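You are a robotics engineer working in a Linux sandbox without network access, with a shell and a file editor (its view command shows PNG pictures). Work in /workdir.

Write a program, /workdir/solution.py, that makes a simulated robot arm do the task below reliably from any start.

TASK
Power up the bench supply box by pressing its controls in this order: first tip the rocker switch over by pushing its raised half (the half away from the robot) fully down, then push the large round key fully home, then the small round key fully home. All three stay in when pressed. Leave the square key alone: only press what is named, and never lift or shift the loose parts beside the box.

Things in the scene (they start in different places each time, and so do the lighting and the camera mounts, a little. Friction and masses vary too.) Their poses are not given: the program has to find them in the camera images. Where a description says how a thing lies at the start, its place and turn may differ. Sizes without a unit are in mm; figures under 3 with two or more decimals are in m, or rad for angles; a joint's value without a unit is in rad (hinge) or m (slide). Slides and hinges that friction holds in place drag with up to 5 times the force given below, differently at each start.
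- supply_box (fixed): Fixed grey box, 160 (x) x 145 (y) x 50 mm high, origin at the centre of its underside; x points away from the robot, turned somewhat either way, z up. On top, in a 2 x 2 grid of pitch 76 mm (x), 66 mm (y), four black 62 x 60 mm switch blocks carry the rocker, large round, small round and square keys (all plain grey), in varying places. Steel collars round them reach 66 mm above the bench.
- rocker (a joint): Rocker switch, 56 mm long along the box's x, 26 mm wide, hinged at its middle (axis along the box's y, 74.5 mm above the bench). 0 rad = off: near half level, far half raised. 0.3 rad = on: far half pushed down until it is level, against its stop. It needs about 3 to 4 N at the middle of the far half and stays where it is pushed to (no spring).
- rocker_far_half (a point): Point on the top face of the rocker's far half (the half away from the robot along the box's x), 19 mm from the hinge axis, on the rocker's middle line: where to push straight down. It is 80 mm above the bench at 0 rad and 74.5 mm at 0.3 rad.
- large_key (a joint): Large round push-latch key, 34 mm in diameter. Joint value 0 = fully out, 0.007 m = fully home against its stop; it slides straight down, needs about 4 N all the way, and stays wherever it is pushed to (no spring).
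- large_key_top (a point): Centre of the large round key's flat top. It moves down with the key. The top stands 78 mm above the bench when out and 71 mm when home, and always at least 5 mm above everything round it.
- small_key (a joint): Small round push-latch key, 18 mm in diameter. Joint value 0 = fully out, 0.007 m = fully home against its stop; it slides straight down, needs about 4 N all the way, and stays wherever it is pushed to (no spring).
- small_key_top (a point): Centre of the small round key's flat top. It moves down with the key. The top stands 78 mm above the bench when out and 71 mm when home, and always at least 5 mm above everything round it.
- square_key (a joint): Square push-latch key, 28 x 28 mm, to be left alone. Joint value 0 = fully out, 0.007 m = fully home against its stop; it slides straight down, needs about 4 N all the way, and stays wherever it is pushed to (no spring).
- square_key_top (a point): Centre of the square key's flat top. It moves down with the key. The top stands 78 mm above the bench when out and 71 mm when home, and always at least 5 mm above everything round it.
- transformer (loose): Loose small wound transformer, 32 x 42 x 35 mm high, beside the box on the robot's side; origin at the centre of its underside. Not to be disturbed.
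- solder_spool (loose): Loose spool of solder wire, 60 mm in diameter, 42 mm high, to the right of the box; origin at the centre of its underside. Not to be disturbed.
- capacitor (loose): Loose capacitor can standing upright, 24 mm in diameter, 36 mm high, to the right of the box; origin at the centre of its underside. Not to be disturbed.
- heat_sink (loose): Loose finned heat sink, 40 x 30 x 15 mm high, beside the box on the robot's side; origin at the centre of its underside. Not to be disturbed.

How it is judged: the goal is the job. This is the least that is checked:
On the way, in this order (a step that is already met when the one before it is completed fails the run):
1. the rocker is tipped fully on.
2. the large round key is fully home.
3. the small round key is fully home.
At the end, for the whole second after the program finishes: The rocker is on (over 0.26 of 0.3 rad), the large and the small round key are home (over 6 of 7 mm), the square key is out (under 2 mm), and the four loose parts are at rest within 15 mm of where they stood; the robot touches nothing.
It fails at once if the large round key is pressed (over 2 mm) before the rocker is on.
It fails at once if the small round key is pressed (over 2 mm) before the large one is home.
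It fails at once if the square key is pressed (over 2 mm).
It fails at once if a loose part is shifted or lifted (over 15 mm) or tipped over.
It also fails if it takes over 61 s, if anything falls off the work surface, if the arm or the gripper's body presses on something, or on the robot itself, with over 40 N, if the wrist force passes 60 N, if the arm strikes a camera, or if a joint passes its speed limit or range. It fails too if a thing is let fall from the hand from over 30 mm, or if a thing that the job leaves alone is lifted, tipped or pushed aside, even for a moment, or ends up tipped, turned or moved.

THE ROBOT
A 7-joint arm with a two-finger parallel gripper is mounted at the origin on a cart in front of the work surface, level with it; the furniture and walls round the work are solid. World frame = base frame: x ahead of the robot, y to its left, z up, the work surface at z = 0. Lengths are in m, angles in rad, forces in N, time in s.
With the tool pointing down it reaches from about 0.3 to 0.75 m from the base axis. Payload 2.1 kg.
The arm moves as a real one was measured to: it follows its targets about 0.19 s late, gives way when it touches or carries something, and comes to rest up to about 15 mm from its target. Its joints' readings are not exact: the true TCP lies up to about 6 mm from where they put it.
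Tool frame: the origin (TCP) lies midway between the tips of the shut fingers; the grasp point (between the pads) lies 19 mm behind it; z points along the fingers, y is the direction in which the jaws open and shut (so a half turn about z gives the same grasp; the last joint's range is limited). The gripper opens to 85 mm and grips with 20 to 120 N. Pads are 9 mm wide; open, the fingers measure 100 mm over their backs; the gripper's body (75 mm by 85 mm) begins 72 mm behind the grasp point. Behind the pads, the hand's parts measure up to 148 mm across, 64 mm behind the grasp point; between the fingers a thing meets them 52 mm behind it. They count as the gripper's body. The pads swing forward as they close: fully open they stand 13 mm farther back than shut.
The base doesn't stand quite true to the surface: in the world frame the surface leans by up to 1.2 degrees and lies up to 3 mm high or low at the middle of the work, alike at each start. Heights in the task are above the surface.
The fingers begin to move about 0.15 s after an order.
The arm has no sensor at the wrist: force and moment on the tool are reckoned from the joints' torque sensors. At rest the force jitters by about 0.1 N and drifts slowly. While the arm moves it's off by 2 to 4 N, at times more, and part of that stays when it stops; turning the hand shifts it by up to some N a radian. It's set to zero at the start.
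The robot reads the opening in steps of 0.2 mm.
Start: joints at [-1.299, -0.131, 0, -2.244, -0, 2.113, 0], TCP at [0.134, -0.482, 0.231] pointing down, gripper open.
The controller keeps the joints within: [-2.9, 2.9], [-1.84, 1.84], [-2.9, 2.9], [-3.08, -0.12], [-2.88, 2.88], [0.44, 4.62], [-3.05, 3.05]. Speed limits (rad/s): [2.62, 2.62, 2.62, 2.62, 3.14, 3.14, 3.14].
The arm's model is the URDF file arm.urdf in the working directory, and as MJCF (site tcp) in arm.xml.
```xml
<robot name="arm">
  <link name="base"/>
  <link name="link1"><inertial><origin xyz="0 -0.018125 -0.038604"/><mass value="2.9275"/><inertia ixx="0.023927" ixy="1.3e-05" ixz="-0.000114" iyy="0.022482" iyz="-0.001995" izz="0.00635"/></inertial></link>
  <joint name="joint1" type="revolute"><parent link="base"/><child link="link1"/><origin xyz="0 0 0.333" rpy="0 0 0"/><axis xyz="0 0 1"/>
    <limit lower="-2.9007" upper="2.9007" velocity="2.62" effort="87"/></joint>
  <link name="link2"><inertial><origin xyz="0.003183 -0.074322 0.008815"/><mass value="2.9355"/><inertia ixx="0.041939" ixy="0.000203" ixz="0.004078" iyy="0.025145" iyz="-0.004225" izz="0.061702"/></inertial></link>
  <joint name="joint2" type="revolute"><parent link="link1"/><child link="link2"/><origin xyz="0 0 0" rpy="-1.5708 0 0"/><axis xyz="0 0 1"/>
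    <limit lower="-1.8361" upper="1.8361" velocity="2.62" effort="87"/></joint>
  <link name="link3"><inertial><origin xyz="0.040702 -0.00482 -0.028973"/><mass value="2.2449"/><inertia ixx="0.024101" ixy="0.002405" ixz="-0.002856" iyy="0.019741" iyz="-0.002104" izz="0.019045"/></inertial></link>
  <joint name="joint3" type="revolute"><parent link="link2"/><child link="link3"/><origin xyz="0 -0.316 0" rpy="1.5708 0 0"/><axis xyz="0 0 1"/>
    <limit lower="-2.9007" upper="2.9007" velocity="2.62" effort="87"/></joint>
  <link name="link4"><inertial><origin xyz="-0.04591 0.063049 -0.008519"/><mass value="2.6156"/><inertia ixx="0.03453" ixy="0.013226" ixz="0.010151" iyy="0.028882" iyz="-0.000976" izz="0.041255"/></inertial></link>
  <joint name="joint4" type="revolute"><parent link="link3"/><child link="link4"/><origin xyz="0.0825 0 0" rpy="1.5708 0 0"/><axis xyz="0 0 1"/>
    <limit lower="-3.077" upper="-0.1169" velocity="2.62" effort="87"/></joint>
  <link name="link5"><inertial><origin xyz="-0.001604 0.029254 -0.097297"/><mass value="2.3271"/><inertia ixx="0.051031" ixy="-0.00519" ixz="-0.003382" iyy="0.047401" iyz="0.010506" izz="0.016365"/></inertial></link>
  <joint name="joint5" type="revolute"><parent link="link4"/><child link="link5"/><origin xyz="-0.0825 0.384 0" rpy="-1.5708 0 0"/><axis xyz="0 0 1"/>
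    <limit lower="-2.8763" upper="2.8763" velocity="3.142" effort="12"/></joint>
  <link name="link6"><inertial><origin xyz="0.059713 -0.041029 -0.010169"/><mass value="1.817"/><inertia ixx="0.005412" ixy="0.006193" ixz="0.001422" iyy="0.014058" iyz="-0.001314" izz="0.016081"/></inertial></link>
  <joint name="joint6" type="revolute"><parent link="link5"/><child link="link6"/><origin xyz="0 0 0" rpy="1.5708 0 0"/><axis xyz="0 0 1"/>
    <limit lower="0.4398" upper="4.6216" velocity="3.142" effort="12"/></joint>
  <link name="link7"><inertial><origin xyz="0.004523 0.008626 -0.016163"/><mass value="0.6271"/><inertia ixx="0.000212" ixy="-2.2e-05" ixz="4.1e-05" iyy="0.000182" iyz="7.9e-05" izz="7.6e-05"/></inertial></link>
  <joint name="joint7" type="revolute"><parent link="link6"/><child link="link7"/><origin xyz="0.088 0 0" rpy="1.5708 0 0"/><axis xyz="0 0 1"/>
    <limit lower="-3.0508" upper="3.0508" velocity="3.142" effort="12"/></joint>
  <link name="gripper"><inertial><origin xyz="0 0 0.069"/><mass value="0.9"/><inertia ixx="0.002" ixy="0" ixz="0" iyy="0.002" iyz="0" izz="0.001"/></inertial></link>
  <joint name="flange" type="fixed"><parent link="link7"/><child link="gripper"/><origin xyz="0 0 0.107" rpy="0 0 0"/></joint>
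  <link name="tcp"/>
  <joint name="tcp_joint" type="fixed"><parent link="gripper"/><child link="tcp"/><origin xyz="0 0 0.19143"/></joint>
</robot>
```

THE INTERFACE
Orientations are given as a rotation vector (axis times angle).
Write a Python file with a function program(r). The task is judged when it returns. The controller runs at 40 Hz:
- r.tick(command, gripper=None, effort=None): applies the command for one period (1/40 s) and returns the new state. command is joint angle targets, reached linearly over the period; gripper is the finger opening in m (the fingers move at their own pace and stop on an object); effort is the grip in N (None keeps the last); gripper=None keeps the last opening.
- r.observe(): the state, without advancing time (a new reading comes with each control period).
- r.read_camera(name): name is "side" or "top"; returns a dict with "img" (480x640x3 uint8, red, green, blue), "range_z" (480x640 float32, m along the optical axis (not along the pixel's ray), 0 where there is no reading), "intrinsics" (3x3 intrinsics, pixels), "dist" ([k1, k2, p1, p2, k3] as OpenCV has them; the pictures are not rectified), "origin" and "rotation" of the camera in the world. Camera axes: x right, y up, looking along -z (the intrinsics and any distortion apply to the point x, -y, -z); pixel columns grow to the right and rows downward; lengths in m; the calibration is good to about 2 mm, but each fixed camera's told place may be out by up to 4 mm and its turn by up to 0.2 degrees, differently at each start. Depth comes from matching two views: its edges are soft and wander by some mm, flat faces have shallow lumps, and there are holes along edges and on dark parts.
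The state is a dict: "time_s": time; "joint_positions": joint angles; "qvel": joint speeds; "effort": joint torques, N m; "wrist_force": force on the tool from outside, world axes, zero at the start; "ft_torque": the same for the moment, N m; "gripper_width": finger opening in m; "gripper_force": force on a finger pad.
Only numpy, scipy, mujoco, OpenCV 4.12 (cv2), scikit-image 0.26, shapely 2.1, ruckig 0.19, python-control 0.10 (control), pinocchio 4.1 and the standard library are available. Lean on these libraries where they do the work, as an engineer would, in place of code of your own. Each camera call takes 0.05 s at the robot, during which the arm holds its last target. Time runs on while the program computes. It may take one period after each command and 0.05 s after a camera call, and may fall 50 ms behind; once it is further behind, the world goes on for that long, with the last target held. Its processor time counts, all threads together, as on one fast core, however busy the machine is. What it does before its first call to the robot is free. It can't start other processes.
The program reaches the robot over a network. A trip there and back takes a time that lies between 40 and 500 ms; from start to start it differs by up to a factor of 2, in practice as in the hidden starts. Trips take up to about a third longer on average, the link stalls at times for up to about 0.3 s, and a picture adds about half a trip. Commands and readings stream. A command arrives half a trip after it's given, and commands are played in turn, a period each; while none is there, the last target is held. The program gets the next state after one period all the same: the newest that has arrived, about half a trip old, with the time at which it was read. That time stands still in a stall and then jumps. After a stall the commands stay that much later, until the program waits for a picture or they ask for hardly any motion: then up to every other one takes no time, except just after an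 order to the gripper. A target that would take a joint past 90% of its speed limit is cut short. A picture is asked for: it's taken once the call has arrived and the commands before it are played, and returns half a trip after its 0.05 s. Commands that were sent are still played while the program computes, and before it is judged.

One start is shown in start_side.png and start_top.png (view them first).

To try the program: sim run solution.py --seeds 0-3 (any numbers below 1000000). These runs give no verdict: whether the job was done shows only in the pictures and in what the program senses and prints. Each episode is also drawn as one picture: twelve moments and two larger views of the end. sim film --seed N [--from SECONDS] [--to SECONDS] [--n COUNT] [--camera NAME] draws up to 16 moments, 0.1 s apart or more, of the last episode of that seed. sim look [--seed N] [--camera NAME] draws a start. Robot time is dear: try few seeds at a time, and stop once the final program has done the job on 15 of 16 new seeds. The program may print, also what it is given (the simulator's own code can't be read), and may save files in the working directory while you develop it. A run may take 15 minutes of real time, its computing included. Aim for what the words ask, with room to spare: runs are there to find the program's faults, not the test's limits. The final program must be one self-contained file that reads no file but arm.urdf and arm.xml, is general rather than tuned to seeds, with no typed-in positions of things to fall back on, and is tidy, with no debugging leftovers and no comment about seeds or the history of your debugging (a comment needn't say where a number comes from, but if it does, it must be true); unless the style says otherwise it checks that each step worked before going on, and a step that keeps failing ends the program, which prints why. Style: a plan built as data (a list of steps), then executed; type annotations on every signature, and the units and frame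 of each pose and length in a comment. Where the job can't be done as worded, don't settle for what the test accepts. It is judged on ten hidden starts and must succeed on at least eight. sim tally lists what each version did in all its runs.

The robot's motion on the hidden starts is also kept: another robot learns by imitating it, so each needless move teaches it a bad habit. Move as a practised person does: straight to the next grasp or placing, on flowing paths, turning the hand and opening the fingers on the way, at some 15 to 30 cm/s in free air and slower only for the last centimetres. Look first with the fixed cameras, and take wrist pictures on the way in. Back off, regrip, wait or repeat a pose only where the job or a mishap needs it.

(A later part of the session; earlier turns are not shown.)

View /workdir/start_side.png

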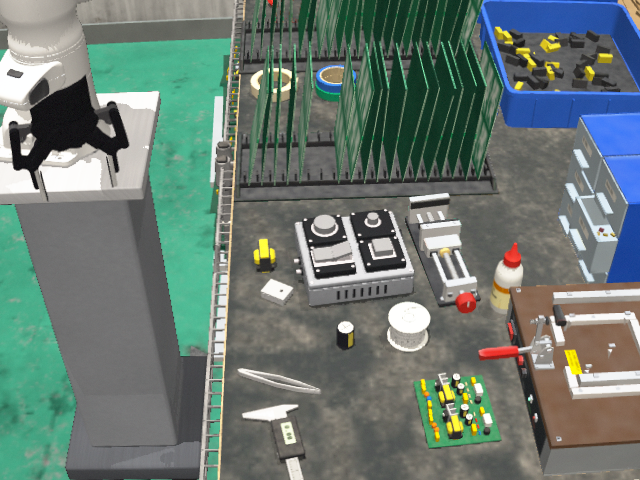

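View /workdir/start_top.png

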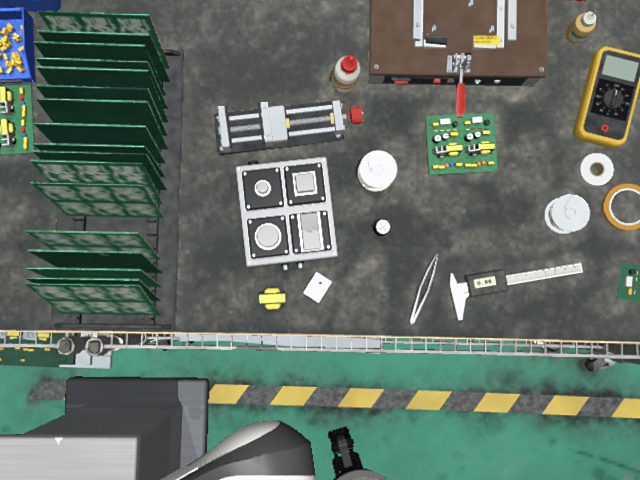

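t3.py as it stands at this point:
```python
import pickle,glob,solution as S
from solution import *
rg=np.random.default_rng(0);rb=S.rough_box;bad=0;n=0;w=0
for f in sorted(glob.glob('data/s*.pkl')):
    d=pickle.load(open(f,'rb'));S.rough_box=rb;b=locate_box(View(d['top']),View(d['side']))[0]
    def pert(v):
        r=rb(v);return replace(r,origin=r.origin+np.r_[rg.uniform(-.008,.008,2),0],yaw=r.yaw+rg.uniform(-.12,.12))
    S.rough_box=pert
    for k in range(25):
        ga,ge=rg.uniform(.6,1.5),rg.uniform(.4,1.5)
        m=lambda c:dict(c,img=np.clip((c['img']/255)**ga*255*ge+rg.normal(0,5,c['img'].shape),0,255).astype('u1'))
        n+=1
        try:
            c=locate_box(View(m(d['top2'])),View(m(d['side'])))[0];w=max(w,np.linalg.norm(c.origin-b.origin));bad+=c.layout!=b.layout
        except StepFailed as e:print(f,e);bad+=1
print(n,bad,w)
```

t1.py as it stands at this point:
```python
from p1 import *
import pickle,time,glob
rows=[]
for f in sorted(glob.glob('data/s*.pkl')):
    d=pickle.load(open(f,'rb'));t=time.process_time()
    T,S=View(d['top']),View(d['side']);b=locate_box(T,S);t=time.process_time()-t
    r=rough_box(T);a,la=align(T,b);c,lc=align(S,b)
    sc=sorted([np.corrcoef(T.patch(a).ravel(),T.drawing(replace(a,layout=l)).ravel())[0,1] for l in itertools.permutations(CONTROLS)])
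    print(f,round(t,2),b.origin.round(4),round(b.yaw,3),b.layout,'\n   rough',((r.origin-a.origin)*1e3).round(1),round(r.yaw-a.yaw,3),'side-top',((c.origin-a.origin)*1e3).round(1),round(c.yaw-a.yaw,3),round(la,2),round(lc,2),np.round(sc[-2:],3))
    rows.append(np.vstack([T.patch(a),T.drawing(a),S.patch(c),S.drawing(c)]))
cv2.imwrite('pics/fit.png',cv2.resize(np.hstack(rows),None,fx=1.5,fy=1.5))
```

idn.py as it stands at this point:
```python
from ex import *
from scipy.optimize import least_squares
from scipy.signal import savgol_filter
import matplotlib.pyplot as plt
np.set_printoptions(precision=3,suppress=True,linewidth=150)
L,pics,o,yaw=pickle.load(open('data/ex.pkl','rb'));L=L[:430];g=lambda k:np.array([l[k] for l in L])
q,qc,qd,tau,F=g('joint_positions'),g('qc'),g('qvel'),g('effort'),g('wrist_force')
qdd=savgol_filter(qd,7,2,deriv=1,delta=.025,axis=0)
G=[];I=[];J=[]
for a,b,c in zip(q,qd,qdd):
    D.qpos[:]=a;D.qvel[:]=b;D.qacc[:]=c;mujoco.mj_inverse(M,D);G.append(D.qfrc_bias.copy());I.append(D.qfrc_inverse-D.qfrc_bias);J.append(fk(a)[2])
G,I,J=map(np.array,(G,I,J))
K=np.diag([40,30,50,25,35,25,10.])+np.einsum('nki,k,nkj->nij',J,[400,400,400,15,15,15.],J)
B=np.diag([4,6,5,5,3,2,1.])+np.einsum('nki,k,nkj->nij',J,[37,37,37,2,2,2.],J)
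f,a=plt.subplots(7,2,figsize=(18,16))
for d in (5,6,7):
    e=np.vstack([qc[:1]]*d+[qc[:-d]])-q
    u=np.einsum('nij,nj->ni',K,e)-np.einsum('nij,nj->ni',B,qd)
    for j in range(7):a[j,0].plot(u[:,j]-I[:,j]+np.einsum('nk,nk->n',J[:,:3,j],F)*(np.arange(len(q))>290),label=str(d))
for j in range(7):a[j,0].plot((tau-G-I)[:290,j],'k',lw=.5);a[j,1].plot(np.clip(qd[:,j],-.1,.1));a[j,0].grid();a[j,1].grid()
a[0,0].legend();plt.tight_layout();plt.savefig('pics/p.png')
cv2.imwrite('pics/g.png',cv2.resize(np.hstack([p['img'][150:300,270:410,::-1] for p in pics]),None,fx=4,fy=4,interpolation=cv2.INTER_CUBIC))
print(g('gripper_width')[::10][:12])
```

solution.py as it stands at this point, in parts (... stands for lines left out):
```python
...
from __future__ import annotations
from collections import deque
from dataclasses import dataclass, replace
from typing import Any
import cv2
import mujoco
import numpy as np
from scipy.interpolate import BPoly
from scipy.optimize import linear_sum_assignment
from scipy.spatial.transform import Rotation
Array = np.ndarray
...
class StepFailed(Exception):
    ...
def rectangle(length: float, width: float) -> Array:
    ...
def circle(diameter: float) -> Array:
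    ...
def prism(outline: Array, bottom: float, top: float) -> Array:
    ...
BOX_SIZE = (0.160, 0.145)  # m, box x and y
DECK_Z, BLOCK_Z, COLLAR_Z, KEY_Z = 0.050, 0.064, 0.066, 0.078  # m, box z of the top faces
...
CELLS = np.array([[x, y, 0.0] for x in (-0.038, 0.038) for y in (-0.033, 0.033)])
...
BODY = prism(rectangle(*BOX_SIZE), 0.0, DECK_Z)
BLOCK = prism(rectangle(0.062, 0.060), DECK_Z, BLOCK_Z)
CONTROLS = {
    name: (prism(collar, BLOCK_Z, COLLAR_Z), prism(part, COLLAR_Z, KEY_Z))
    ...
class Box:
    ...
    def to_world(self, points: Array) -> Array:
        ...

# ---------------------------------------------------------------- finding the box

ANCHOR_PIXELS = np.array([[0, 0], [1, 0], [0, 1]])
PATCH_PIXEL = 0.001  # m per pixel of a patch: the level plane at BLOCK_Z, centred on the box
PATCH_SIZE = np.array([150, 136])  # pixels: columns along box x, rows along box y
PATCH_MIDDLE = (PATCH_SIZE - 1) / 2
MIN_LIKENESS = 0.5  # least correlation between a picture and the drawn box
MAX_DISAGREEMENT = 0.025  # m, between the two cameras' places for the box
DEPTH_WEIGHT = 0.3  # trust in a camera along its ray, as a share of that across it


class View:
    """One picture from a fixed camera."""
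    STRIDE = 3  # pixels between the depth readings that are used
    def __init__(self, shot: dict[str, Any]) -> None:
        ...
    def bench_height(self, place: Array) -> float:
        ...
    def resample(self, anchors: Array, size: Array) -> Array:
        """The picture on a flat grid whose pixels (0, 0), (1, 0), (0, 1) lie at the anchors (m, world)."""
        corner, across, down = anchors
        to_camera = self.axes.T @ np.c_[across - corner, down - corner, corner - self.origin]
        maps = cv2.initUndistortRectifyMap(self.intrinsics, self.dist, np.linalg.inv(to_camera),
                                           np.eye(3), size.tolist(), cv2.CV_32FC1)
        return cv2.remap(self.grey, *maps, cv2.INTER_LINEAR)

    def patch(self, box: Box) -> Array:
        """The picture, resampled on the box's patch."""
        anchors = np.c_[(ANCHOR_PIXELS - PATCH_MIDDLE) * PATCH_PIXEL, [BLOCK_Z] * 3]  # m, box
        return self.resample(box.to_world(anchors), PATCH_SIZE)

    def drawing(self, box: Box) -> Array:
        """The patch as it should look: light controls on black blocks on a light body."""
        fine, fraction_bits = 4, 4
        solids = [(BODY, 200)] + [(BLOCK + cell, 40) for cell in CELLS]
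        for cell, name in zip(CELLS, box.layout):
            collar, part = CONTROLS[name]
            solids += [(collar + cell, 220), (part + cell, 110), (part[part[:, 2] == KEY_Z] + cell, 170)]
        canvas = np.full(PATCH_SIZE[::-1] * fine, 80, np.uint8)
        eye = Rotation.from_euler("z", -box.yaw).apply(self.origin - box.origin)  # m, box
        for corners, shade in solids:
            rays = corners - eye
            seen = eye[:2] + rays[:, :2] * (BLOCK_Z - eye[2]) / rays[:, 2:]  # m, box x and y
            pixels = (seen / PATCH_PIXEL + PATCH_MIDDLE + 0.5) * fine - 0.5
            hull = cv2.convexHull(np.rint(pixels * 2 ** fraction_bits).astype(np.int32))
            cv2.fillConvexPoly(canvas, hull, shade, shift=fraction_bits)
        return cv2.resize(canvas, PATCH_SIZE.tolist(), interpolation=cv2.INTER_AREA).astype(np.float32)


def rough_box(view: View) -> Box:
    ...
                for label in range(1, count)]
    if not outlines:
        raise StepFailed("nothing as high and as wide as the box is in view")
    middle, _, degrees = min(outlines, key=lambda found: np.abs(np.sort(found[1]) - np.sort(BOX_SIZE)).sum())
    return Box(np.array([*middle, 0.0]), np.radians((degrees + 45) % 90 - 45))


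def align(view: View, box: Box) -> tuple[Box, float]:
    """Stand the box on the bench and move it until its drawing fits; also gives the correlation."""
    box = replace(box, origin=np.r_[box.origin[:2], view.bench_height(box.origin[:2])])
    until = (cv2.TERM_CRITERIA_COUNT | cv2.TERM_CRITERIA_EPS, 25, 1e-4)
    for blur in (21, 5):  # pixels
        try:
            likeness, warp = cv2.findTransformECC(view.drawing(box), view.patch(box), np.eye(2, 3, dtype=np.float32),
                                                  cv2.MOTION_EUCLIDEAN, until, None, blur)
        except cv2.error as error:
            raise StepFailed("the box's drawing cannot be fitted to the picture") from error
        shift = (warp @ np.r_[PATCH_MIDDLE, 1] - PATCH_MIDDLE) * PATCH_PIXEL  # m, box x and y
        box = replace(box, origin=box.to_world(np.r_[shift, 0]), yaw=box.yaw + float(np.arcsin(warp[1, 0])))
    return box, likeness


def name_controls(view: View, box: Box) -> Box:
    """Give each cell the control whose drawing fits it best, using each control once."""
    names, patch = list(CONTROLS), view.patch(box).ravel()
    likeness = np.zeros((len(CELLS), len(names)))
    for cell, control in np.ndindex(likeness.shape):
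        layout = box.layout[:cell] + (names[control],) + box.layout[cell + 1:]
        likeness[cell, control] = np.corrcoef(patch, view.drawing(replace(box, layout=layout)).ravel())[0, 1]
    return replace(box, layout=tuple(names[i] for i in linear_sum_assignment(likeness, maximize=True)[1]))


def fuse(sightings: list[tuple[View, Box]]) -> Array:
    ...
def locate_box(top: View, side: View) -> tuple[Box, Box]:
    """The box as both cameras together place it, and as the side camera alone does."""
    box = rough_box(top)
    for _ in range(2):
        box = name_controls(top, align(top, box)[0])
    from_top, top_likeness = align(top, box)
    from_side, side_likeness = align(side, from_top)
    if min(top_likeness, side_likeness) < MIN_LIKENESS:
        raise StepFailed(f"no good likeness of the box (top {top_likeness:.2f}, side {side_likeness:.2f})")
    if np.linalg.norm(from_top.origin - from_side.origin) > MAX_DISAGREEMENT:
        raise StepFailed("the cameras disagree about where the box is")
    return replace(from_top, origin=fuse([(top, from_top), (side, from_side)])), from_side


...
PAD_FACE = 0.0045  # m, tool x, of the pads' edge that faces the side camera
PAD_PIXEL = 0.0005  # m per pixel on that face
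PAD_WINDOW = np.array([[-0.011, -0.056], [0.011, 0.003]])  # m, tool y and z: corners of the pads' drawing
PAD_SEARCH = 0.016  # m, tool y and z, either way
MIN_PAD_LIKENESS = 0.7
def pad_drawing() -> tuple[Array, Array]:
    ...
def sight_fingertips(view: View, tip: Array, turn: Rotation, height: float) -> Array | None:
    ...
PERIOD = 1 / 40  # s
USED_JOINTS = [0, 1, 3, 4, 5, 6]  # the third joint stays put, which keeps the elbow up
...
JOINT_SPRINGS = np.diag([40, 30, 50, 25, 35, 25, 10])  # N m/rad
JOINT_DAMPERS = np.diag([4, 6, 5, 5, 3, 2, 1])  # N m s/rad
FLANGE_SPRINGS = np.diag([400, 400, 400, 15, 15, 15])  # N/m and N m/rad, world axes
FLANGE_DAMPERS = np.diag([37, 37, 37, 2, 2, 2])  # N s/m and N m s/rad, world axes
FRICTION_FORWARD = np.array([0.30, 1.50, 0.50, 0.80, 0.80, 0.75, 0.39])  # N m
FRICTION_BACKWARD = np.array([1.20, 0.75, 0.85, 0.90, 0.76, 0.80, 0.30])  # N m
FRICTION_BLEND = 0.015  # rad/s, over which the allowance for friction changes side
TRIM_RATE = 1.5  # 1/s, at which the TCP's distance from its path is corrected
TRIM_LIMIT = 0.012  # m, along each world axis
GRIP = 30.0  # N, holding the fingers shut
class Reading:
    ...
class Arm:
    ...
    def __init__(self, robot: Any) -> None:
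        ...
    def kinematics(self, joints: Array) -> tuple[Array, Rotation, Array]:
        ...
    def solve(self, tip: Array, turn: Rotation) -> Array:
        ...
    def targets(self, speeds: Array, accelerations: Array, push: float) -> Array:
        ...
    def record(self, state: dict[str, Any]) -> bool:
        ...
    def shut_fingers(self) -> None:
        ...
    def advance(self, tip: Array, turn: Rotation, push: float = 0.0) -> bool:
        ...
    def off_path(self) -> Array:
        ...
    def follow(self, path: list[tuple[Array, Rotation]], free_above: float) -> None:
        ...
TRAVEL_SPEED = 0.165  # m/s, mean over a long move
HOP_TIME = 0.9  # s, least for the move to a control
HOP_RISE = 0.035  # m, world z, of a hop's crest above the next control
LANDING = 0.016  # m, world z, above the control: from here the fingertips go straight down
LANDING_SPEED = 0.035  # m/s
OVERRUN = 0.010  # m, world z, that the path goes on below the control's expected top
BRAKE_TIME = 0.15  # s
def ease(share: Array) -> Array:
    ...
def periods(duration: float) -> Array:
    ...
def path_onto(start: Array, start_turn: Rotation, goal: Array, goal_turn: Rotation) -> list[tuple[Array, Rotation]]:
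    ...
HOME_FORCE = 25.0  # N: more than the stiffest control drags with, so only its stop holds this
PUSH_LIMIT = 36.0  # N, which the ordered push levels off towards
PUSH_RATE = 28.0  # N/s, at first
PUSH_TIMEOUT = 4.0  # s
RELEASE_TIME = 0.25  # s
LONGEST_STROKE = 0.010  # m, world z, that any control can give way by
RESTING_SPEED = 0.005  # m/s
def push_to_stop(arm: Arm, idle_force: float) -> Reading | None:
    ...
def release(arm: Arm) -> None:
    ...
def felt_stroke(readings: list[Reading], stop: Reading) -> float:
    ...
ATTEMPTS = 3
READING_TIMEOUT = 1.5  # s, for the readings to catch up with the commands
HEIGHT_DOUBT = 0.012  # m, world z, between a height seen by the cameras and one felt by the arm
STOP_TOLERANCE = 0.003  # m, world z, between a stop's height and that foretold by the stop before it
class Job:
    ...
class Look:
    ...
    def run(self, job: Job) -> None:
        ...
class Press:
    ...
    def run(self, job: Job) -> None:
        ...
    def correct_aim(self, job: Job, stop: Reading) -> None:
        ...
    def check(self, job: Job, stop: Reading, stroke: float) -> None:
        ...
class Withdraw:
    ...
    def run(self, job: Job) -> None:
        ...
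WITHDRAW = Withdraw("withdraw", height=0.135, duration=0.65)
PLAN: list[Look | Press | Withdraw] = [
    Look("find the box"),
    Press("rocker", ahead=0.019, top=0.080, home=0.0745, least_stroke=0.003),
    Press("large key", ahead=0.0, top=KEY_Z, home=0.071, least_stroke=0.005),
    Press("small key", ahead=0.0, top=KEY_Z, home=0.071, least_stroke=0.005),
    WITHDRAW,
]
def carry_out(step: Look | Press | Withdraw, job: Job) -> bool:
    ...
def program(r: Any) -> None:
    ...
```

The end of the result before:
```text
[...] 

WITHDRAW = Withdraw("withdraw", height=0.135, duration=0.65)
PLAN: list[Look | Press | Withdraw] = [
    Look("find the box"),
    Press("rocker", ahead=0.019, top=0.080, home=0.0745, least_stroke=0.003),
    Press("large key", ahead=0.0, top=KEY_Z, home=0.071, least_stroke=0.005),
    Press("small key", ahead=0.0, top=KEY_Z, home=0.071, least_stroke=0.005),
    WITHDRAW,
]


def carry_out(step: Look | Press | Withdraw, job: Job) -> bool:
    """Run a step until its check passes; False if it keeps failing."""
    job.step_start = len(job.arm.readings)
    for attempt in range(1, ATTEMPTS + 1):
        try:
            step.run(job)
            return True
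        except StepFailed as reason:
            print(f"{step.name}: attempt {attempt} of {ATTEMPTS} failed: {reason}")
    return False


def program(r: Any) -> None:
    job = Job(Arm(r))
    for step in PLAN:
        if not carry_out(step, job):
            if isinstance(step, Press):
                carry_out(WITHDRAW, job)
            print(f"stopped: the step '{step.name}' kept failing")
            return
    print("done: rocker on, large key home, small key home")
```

```bash
cd /workdir; python - <<'E'
s=open('solution.py').read()
def between(a,b,new):
    global s
    i=s.index(a);j=s.index(b,i);s=s[:i]+new+s[j:]
between('    def patch(self','    def drawing','''    def patch(self, box: Box, margin: int = 0) -> Array:
        """The picture, resampled on the box's patch and a margin (pixels) round it."""
        anchors = np.c_[(ANCHOR_PIXELS - PATCH_MIDDLE - margin) * PATCH_PIXEL, [BLOCK_Z] * 3]  # m, box
        return self.resample(box.to_world(anchors), PATCH_SIZE + 2 * margin)

''')
between('def align(','def name_controls','''def search(view: View, box: Box) -> Box:
    """Stand the box on the bench, at the nearby place and turn where its drawing fits best."""
    box = replace(box, origin=np.r_[box.origin[:2], view.bench_height(box.origin[:2])])
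    drawing, candidates = view.drawing(box), []
    for turn in SEARCH_TURNS:
        turned = replace(box, yaw=box.yaw + turn)
        scores = cv2.matchTemplate(view.patch(turned, SEARCH_MARGIN), drawing, cv2.TM_CCOEFF_NORMED)
        _, likeness, _, best = cv2.minMaxLoc(scores)
        shift = (np.array(best) - SEARCH_MARGIN) * PATCH_PIXEL  # m, box x and y
        candidates.append((likeness, replace(turned, origin=turned.to_world(np.r_[shift, 0]))))
    return max(candidates, key=lambda candidate: candidate[0])[1]


def align(view: View, box: Box) -> tuple[Box, float]:
    """Refine the box's place and turn until its drawing fits; also gives the correlation."""
    until = (cv2.TERM_CRITERIA_COUNT | cv2.TERM_CRITERIA_EPS, 25, 1e-4)
    try:
        likeness, warp = cv2.findTransformECC(view.drawing(box), view.patch(box), np.eye(2, 3, dtype=np.float32),
                                              cv2.MOTION_EUCLIDEAN, until)
    except cv2.error as error:
        raise StepFailed("the box's drawing cannot be fitted to the picture") from error
    shift = (warp @ np.r_[PATCH_MIDDLE, 1] - PATCH_MIDDLE) * PATCH_PIXEL  # m, box x and y
    return replace(box, origin=box.to_world(np.r_[shift, 0]), yaw=box.yaw + float(np.arcsin(warp[1, 0]))), likeness


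''')
between('    box = rough_box(top)','    if min(top_like','''    box = name_controls(top, align(top, search(top, rough_box(top)))[0])
    from_top, top_likeness = align(top, box)
    from_side, side_likeness = align(side, search(side, from_top))
    if name_controls(side, from_side).layout != from_top.layout:
        raise StepFailed("the cameras disagree about which control is which")
''')
s=s.replace("MIN_LIKENESS = 0.5","SEARCH_MARGIN = 25  # pixels of a patch, either way\nSEARCH_TURNS = np.linspace(-0.24, 0.24, 13)  # rad, about world z\nMIN_LIKENESS = 0.5")
open('solution.py','w').write(s)
E
sed -i 's/-.008,.008/-.015,.015/' t3.py; time python t3.py
```

```text
200 0 0.0001803082729109057

real	0m19.999s
user	0m19.901s
sys	0m0.639s
```

```bash
cd /workdir; cat > t4.py <<'E'
import pickle,glob,itertools
from solution import *
for f in sorted(glob.glob('data/s*.pkl')):
    d=pickle.load(open(f,'rb'));S=View(d['side']);b=locate_box(View(d['top']),S)[1]
    print(np.round(sorted(np.corrcoef(S.patch(b).ravel(),S.drawing(replace(b,layout=l)).ravel())[0,1] for l in itertools.permutations(CONTROLS))[-3:],3))
E
python t4.py
```

```text
[0.716 0.837 0.888]
[0.668 0.806 0.856]
[0.647 0.735 0.782]
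[0.694 0.824 0.878]
[0.704 0.82  0.873]
[0.682 0.812 0.862]
[0.707 0.842 0.895]
[0.701 0.819 0.874]
```

```bash
cd /workdir; sim run solution.py --seeds 100-107 | tee f1.txt; sim film --seed 100 --from 13 --n 1 --camera side
```

```text
seed 100: ran (14.47 s)
  peaks (forces smoothed over 0.04 s; joint_speed as a share of its limit): {'wrist_N': 29.89, 'joint_speed': 0.3}
  printed:
    box at [ 0.506 -0.357 -0.001] m, turned -0.23 rad
    rocker: pushed 6.9 mm to its stop, +3.3 mm from the height seen
    aim shifted by [ 4.5 -1.2] mm
    large key: pushed 7.9 mm to its stop, +4.0 mm from the height seen
    small key: pushed 7.2 mm to its stop, +3.9 mm from the height seen
    done: rocker on, large key home, small key home
seed 101: ran (14.06 s, 0.05 s of it while the program computed)
  peaks (forces smoothed over 0.04 s; joint_speed as a share of its limit): {'wrist_N': 30.72, 'joint_speed': 0.26}
  printed:
    box at [ 0.49  -0.424 -0.003] m, turned -0.12 rad
    rocker: pushed 7.7 mm to its stop, +6.0 mm from the height seen
    aim shifted by [ 1.4 -6.9] mm
    large key: pushed 7.8 mm to its stop, +6.3 mm from the height seen
    small key: pushed 7.7 mm to its stop, +5.7 mm from the height seen
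    done: rocker on, large key home, small key home
seed 102: ran (14.19 s, 0.05 s of it while the program computed)
  peaks (forces smoothed over 0.04 s; joint_speed as a share of its limit): {'wrist_N': 28.85, 'joint_speed': 0.27}
  printed:
    box at [ 0.488 -0.304 -0.003] m, turned -0.06 rad
    rocker: pushed 7.6 mm to its stop, +4.8 mm from the height seen
    aim shifted by [ 0.9 -4.3] mm
    large key: pushed 7.4 mm to its stop, +5.4 mm from the height seen
    small key: pushed 7.4 mm to its stop, +5.5 mm from the height seen
    done: rocker on, large key home, small key home
seed 103: ran (15.36 s)
  peaks (forces smoothed over 0.04 s; joint_speed as a share of its limit): {'wrist_N': 29.48, 'joint_speed': 0.22}
  printed:
    box at [ 0.482 -0.315  0.006] m, turned 0.15 rad
    rocker: pushed 6.7 mm to its stop, -4.0 mm from the height seen
    aim shifted by [  6. -11.] mm
    large key: pushed 7.5 mm to its stop, -3.1 mm from the height seen
    small key: pushed 7.5 mm to its stop, -3.7 mm from the height seen
    done: rocker on, large key home, small key home
seed 104: ran (14.55 s)
  peaks (forces smoothed over 0.04 s; joint_speed as a share of its limit): {'wrist_N': 28.71, 'joint_speed': 0.26}
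  printed:
    box at [ 0.505 -0.347  0.   ] m, turned -0.19 rad
    rocker: pushed 6.2 mm to its stop, +2.4 mm from the height seen
    aim shifted by [ 5.7 -4.6] mm
    large key: pushed 7.4 mm to its stop, +1.9 mm from the height seen
    small key: pushed 7.7 mm to its stop, +2.3 mm from the height seen
    done: rocker on, large key home, small key home
seed 105: ran (15.07 s)
  peaks (forces smoothed over 0.04 s; joint_speed as a share of its limit): {'wrist_N': 30.0, 'joint_speed': 0.21}
  printed:
    box at [ 0.506 -0.317  0.   ] m, turned 0.08 rad
    rocker: pushed 8.6 mm to its stop, +2.0 mm from the height seen
    aim shifted by [-0.1 -6.6] mm
    large key: pushed 7.7 mm to its stop, +1.6 mm from the height seen
    small key: pushed 7.8 mm to its stop, +2.2 mm from the height seen
    done: rocker on, large key home, small key home
seed 106: ran (15.32 s)
  peaks (forces smoothed over 0.04 s; joint_speed as a share of its limit): {'wrist_N': 30.88, 'joint_speed': 0.28}
  printed:
    box at [ 0.476 -0.354  0.001] m, turned -0.09 rad
    rocker: pushed 7.4 mm to its stop, +1.9 mm from the height seen
    aim shifted by [ 3.5 -2.3] mm
    large key: pushed 7.7 mm to its stop, +1.9 mm from the height seen
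    small key: pushed 7.3 mm to its stop, +1.3 mm from the height seen
    done: rocker on, large key home, small key home
seed 107: ran (14.12 s)
  peaks (forces smoothed over 0.04 s; joint_speed as a share of its limit): {'wrist_N': 28.21, 'joint_speed': 0.34}
  printed:
    box at [ 0.498 -0.37  -0.001] m, turned 0.07 rad
    rocker: pushed 7.2 mm to its stop, +3.3 mm from the height seen
    aim shifted by [ 3.3 -3.6] mm
    large key: pushed 7.8 mm to its stop, +4.0 mm from the height seen
    small key: pushed 7.7 mm to its stop, +3.4 mm from the height seen
    done: rocker on, large key home, small key home
seed 100 drawn, picture: /workdir/pics/film_23_100.png
seed 101 drawn, picture: /workdir/pics/film_23_101.png
seed 102 drawn, picture: /workdir/pics/film_23_102.png
seed 103 drawn, picture: /workdir/pics/film_23_103.png
seed 104 drawn, picture: /workdir/pics/film_23_104.png
seed 105 drawn, picture: /workdir/pics/film_23_105.png
seed 106 drawn, picture: /workdir/pics/film_23_106.png
seed 107 drawn, picture: /workdir/pics/film_23_107.png
8 run
picture: /workdir/pics/part_0_100.png
```

```bash
cd /workdir; sim run solution.py --seeds 108-115 | tee f2.txt | grep -v drawn; sim tally | tail -8; python - <<'E'
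import cv2,re,numpy as np
fs=re.findall(r'picture: (\S+)',open('f1.txt').read()+open('f2.txt').read());o=[]
for f in fs:
    im=cv2.imread(f);e=cv2.resize(im[675+130:675+350,600+200:600+440],(480,440),interpolation=cv2.INTER_CUBIC)
    s=cv2.resize(im[65:175,100:220],(144,132));e[:132,-144:]=s
    e=(255*(e/255)**.7).astype('u1');cv2.putText(e,f[-7:-4],(5,25),0,.8,(0,255,255),2);o.append(e)
cv2.imwrite('pics/g.png',np.vstack([np.hstack(o[i:i+4]) for i in range(0,16,4)]))
E
```

View /workdir/pics/g.png

```text
seed 108: ran (14.88 s)
  peaks (forces smoothed over 0.04 s; joint_speed as a share of its limit): {'wrist_N': 28.53, 'joint_speed': 0.32}
  printed:
    box at [ 0.491 -0.407  0.006] m, turned -0.19 rad
    rocker: pushed 8.5 mm to its stop, -3.6 mm from the height seen
    aim shifted by [ 0.3 -0.9] mm
    large key: pushed 7.5 mm to its stop, -3.6 mm from the height seen
    small key: pushed 7.8 mm to its stop, -3.0 mm from the height seen
    done: rocker on, large key home, small key home
seed 109: ran (14.82 s)
  peaks (forces smoothed over 0.04 s; joint_speed as a share of its limit): {'wrist_N': 29.15, 'joint_speed': 0.24}
  printed:
    box at [ 0.477 -0.344  0.   ] m, turned -0.04 rad
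    rocker: pushed 7.5 mm to its stop, +1.8 mm from the height seen
    aim shifted by [ 2.4 -3.4] mm
    large key: pushed 7.7 mm to its stop, +2.5 mm from the height seen
    small key: pushed 7.2 mm to its stop, +2.5 mm from the height seen
    done: rocker on, large key home, small key home
seed 110: ran (14.25 s)
  peaks (forces smoothed over 0.04 s; joint_speed as a share of its limit): {'wrist_N': 29.17, 'joint_speed': 0.33}
  printed:
    box at [ 0.47  -0.384  0.001] m, turned 0.01 rad
    rocker: pushed 6.3 mm to its stop, +1.8 mm from the height seen
    aim shifted by [ 5.1 -3.6] mm
    large key: pushed 7.2 mm to its stop, +2.5 mm from the height seen
    small key: pushed 7.5 mm to its stop, +2.4 mm from the height seen
    done: rocker on, large key home, small key home
seed 111: ran (14.73 s)
  peaks (forces smoothed over 0.04 s; joint_speed as a share of its limit): {'wrist_N': 30.13, 'joint_speed': 0.46}
  printed:
    box at [ 0.493 -0.42   0.003] m, turned -0.01 rad
    rocker: pushed 8.4 mm to its stop, +0.6 mm from the height seen
    aim shifted by [-0.1 -2.6] mm
    large key: pushed 7.7 mm to its stop, +0.1 mm from the height seen
    small key: pushed 7.7 mm to its stop, +0.2 mm from the height seen
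    done: rocker on, large key home, small key home
seed 112: ran (15.17 s)
  peaks (forces smoothed over 0.04 s; joint_speed as a share of its limit): {'wrist_N': 30.21, 'joint_speed': 0.29}
  printed:
    box at [ 0.482 -0.334  0.001] m, turned -0.19 rad
    rocker: pushed 8.1 mm to its stop, +0.7 mm from the height seen
    aim shifted by [ 1.4 -4.8] mm
    large key: pushed 7.3 mm to its stop, +0.8 mm from the height seen
    small key: pushed 7.4 mm to its stop, +1.3 mm from the height seen
    done: rocker on, large key home, small key home
seed 113: ran (14.57 s, 0.05 s of it while the program computed)
  peaks (forces smoothed over 0.04 s; joint_speed as a share of its limit): {'wrist_N': 29.31, 'joint_speed': 0.29}
  printed:
    box at [ 0.493 -0.421  0.002] m, turned -0.01 rad
    rocker: pushed 8.0 mm to its stop, +1.2 mm from the height seen
    aim shifted by [ 0.5 -5.7] mm
    large key: pushed 7.7 mm to its stop, +1.3 mm from the height seen
    small key: pushed 7.9 mm to its stop, +0.7 mm from the height seen
    done: rocker on, large key home, small key home
seed 114: ran (14.59 s, 0.05 s of it while the program computed)
  peaks (forces smoothed over 0.04 s; joint_speed as a share of its limit): {'wrist_N': 28.29, 'joint_speed': 0.29}
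  printed:
    box at [ 0.486 -0.423  0.004] m, turned -0.05 rad
    rocker: pushed 6.7 mm to its stop, -0.4 mm from the height seen
    aim shifted by [ 4.7 -3.7] mm
    large key: pushed 7.6 mm to its stop, -0.4 mm from the height seen
    small key: pushed 7.8 mm to its stop, -0.9 mm from the height seen
    done: rocker on, large key home, small key home
seed 115: ran (14.34 s)
  peaks (forces smoothed over 0.04 s; joint_speed as a share of its limit): {'wrist_N': 29.25, 'joint_speed': 0.22}
  printed:
    box at [ 0.482 -0.332  0.004] m, turned 0.15 rad
    rocker: pushed 7.4 mm to its stop, -1.7 mm from the height seen
    aim shifted by [ 1.1 -1.7] mm
    large key: pushed 7.6 mm to its stop, -1.6 mm from the height seen
    small key: pushed 7.1 mm to its stop, -0.9 mm from the height seen
    done: rocker on, large key home, small key home
8 run
version 1, cap.py: 8 runs, on seeds 0-7; peak wrist force 0 N, highest fall 0 mm, largest shift of a thing to be left alone 0 mm
version 2, ex.py: 1 runs, on seeds 0; peak wrist force 28 N, highest fall 0 mm, largest shift of a thing to be left alone 0 mm
version 3, dev.py: 3 runs, on seeds 1-3; peak wrist force 30 N, highest fall 0 mm, largest shift of a thing to be left alone 0 mm
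version 4, dev.py: 3 runs, on seeds 1,5-6; peak wrist force 30 N, highest fall 0 mm, largest shift of a thing to be left alone 0 mm
version 5, solution.py as it stands: 16 runs, on seeds 100-115; peak wrist force 31 N, highest fall 0 mm, largest shift of a thing to be left alone 0 mm
```

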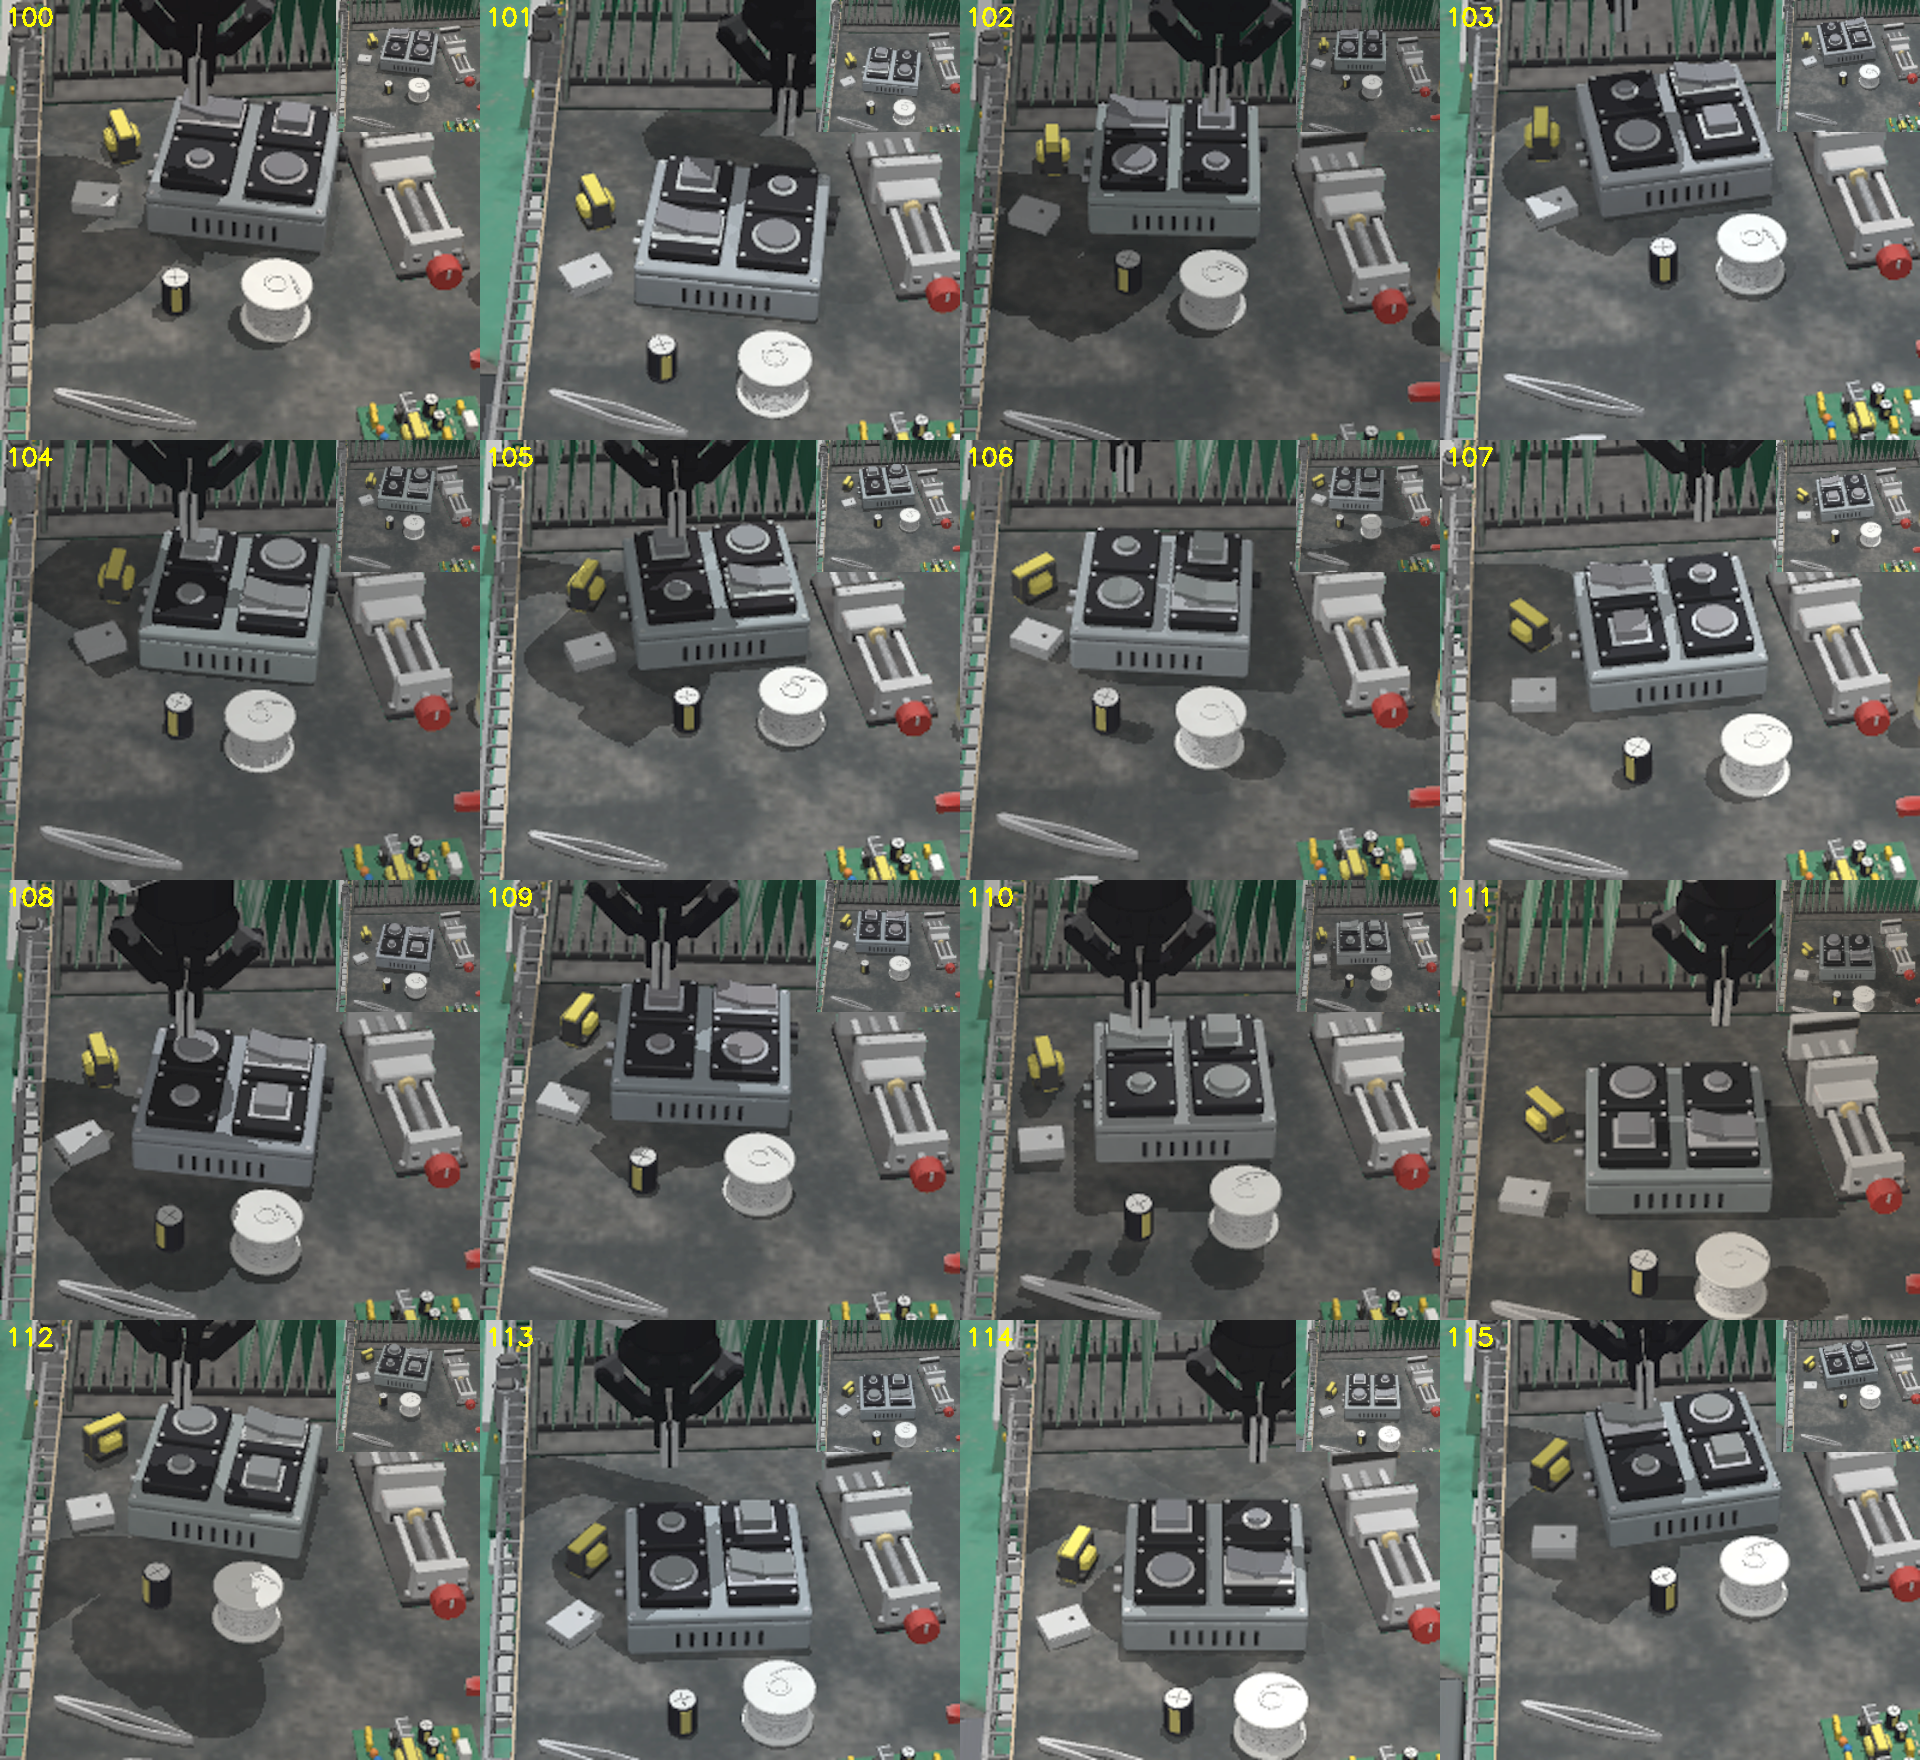

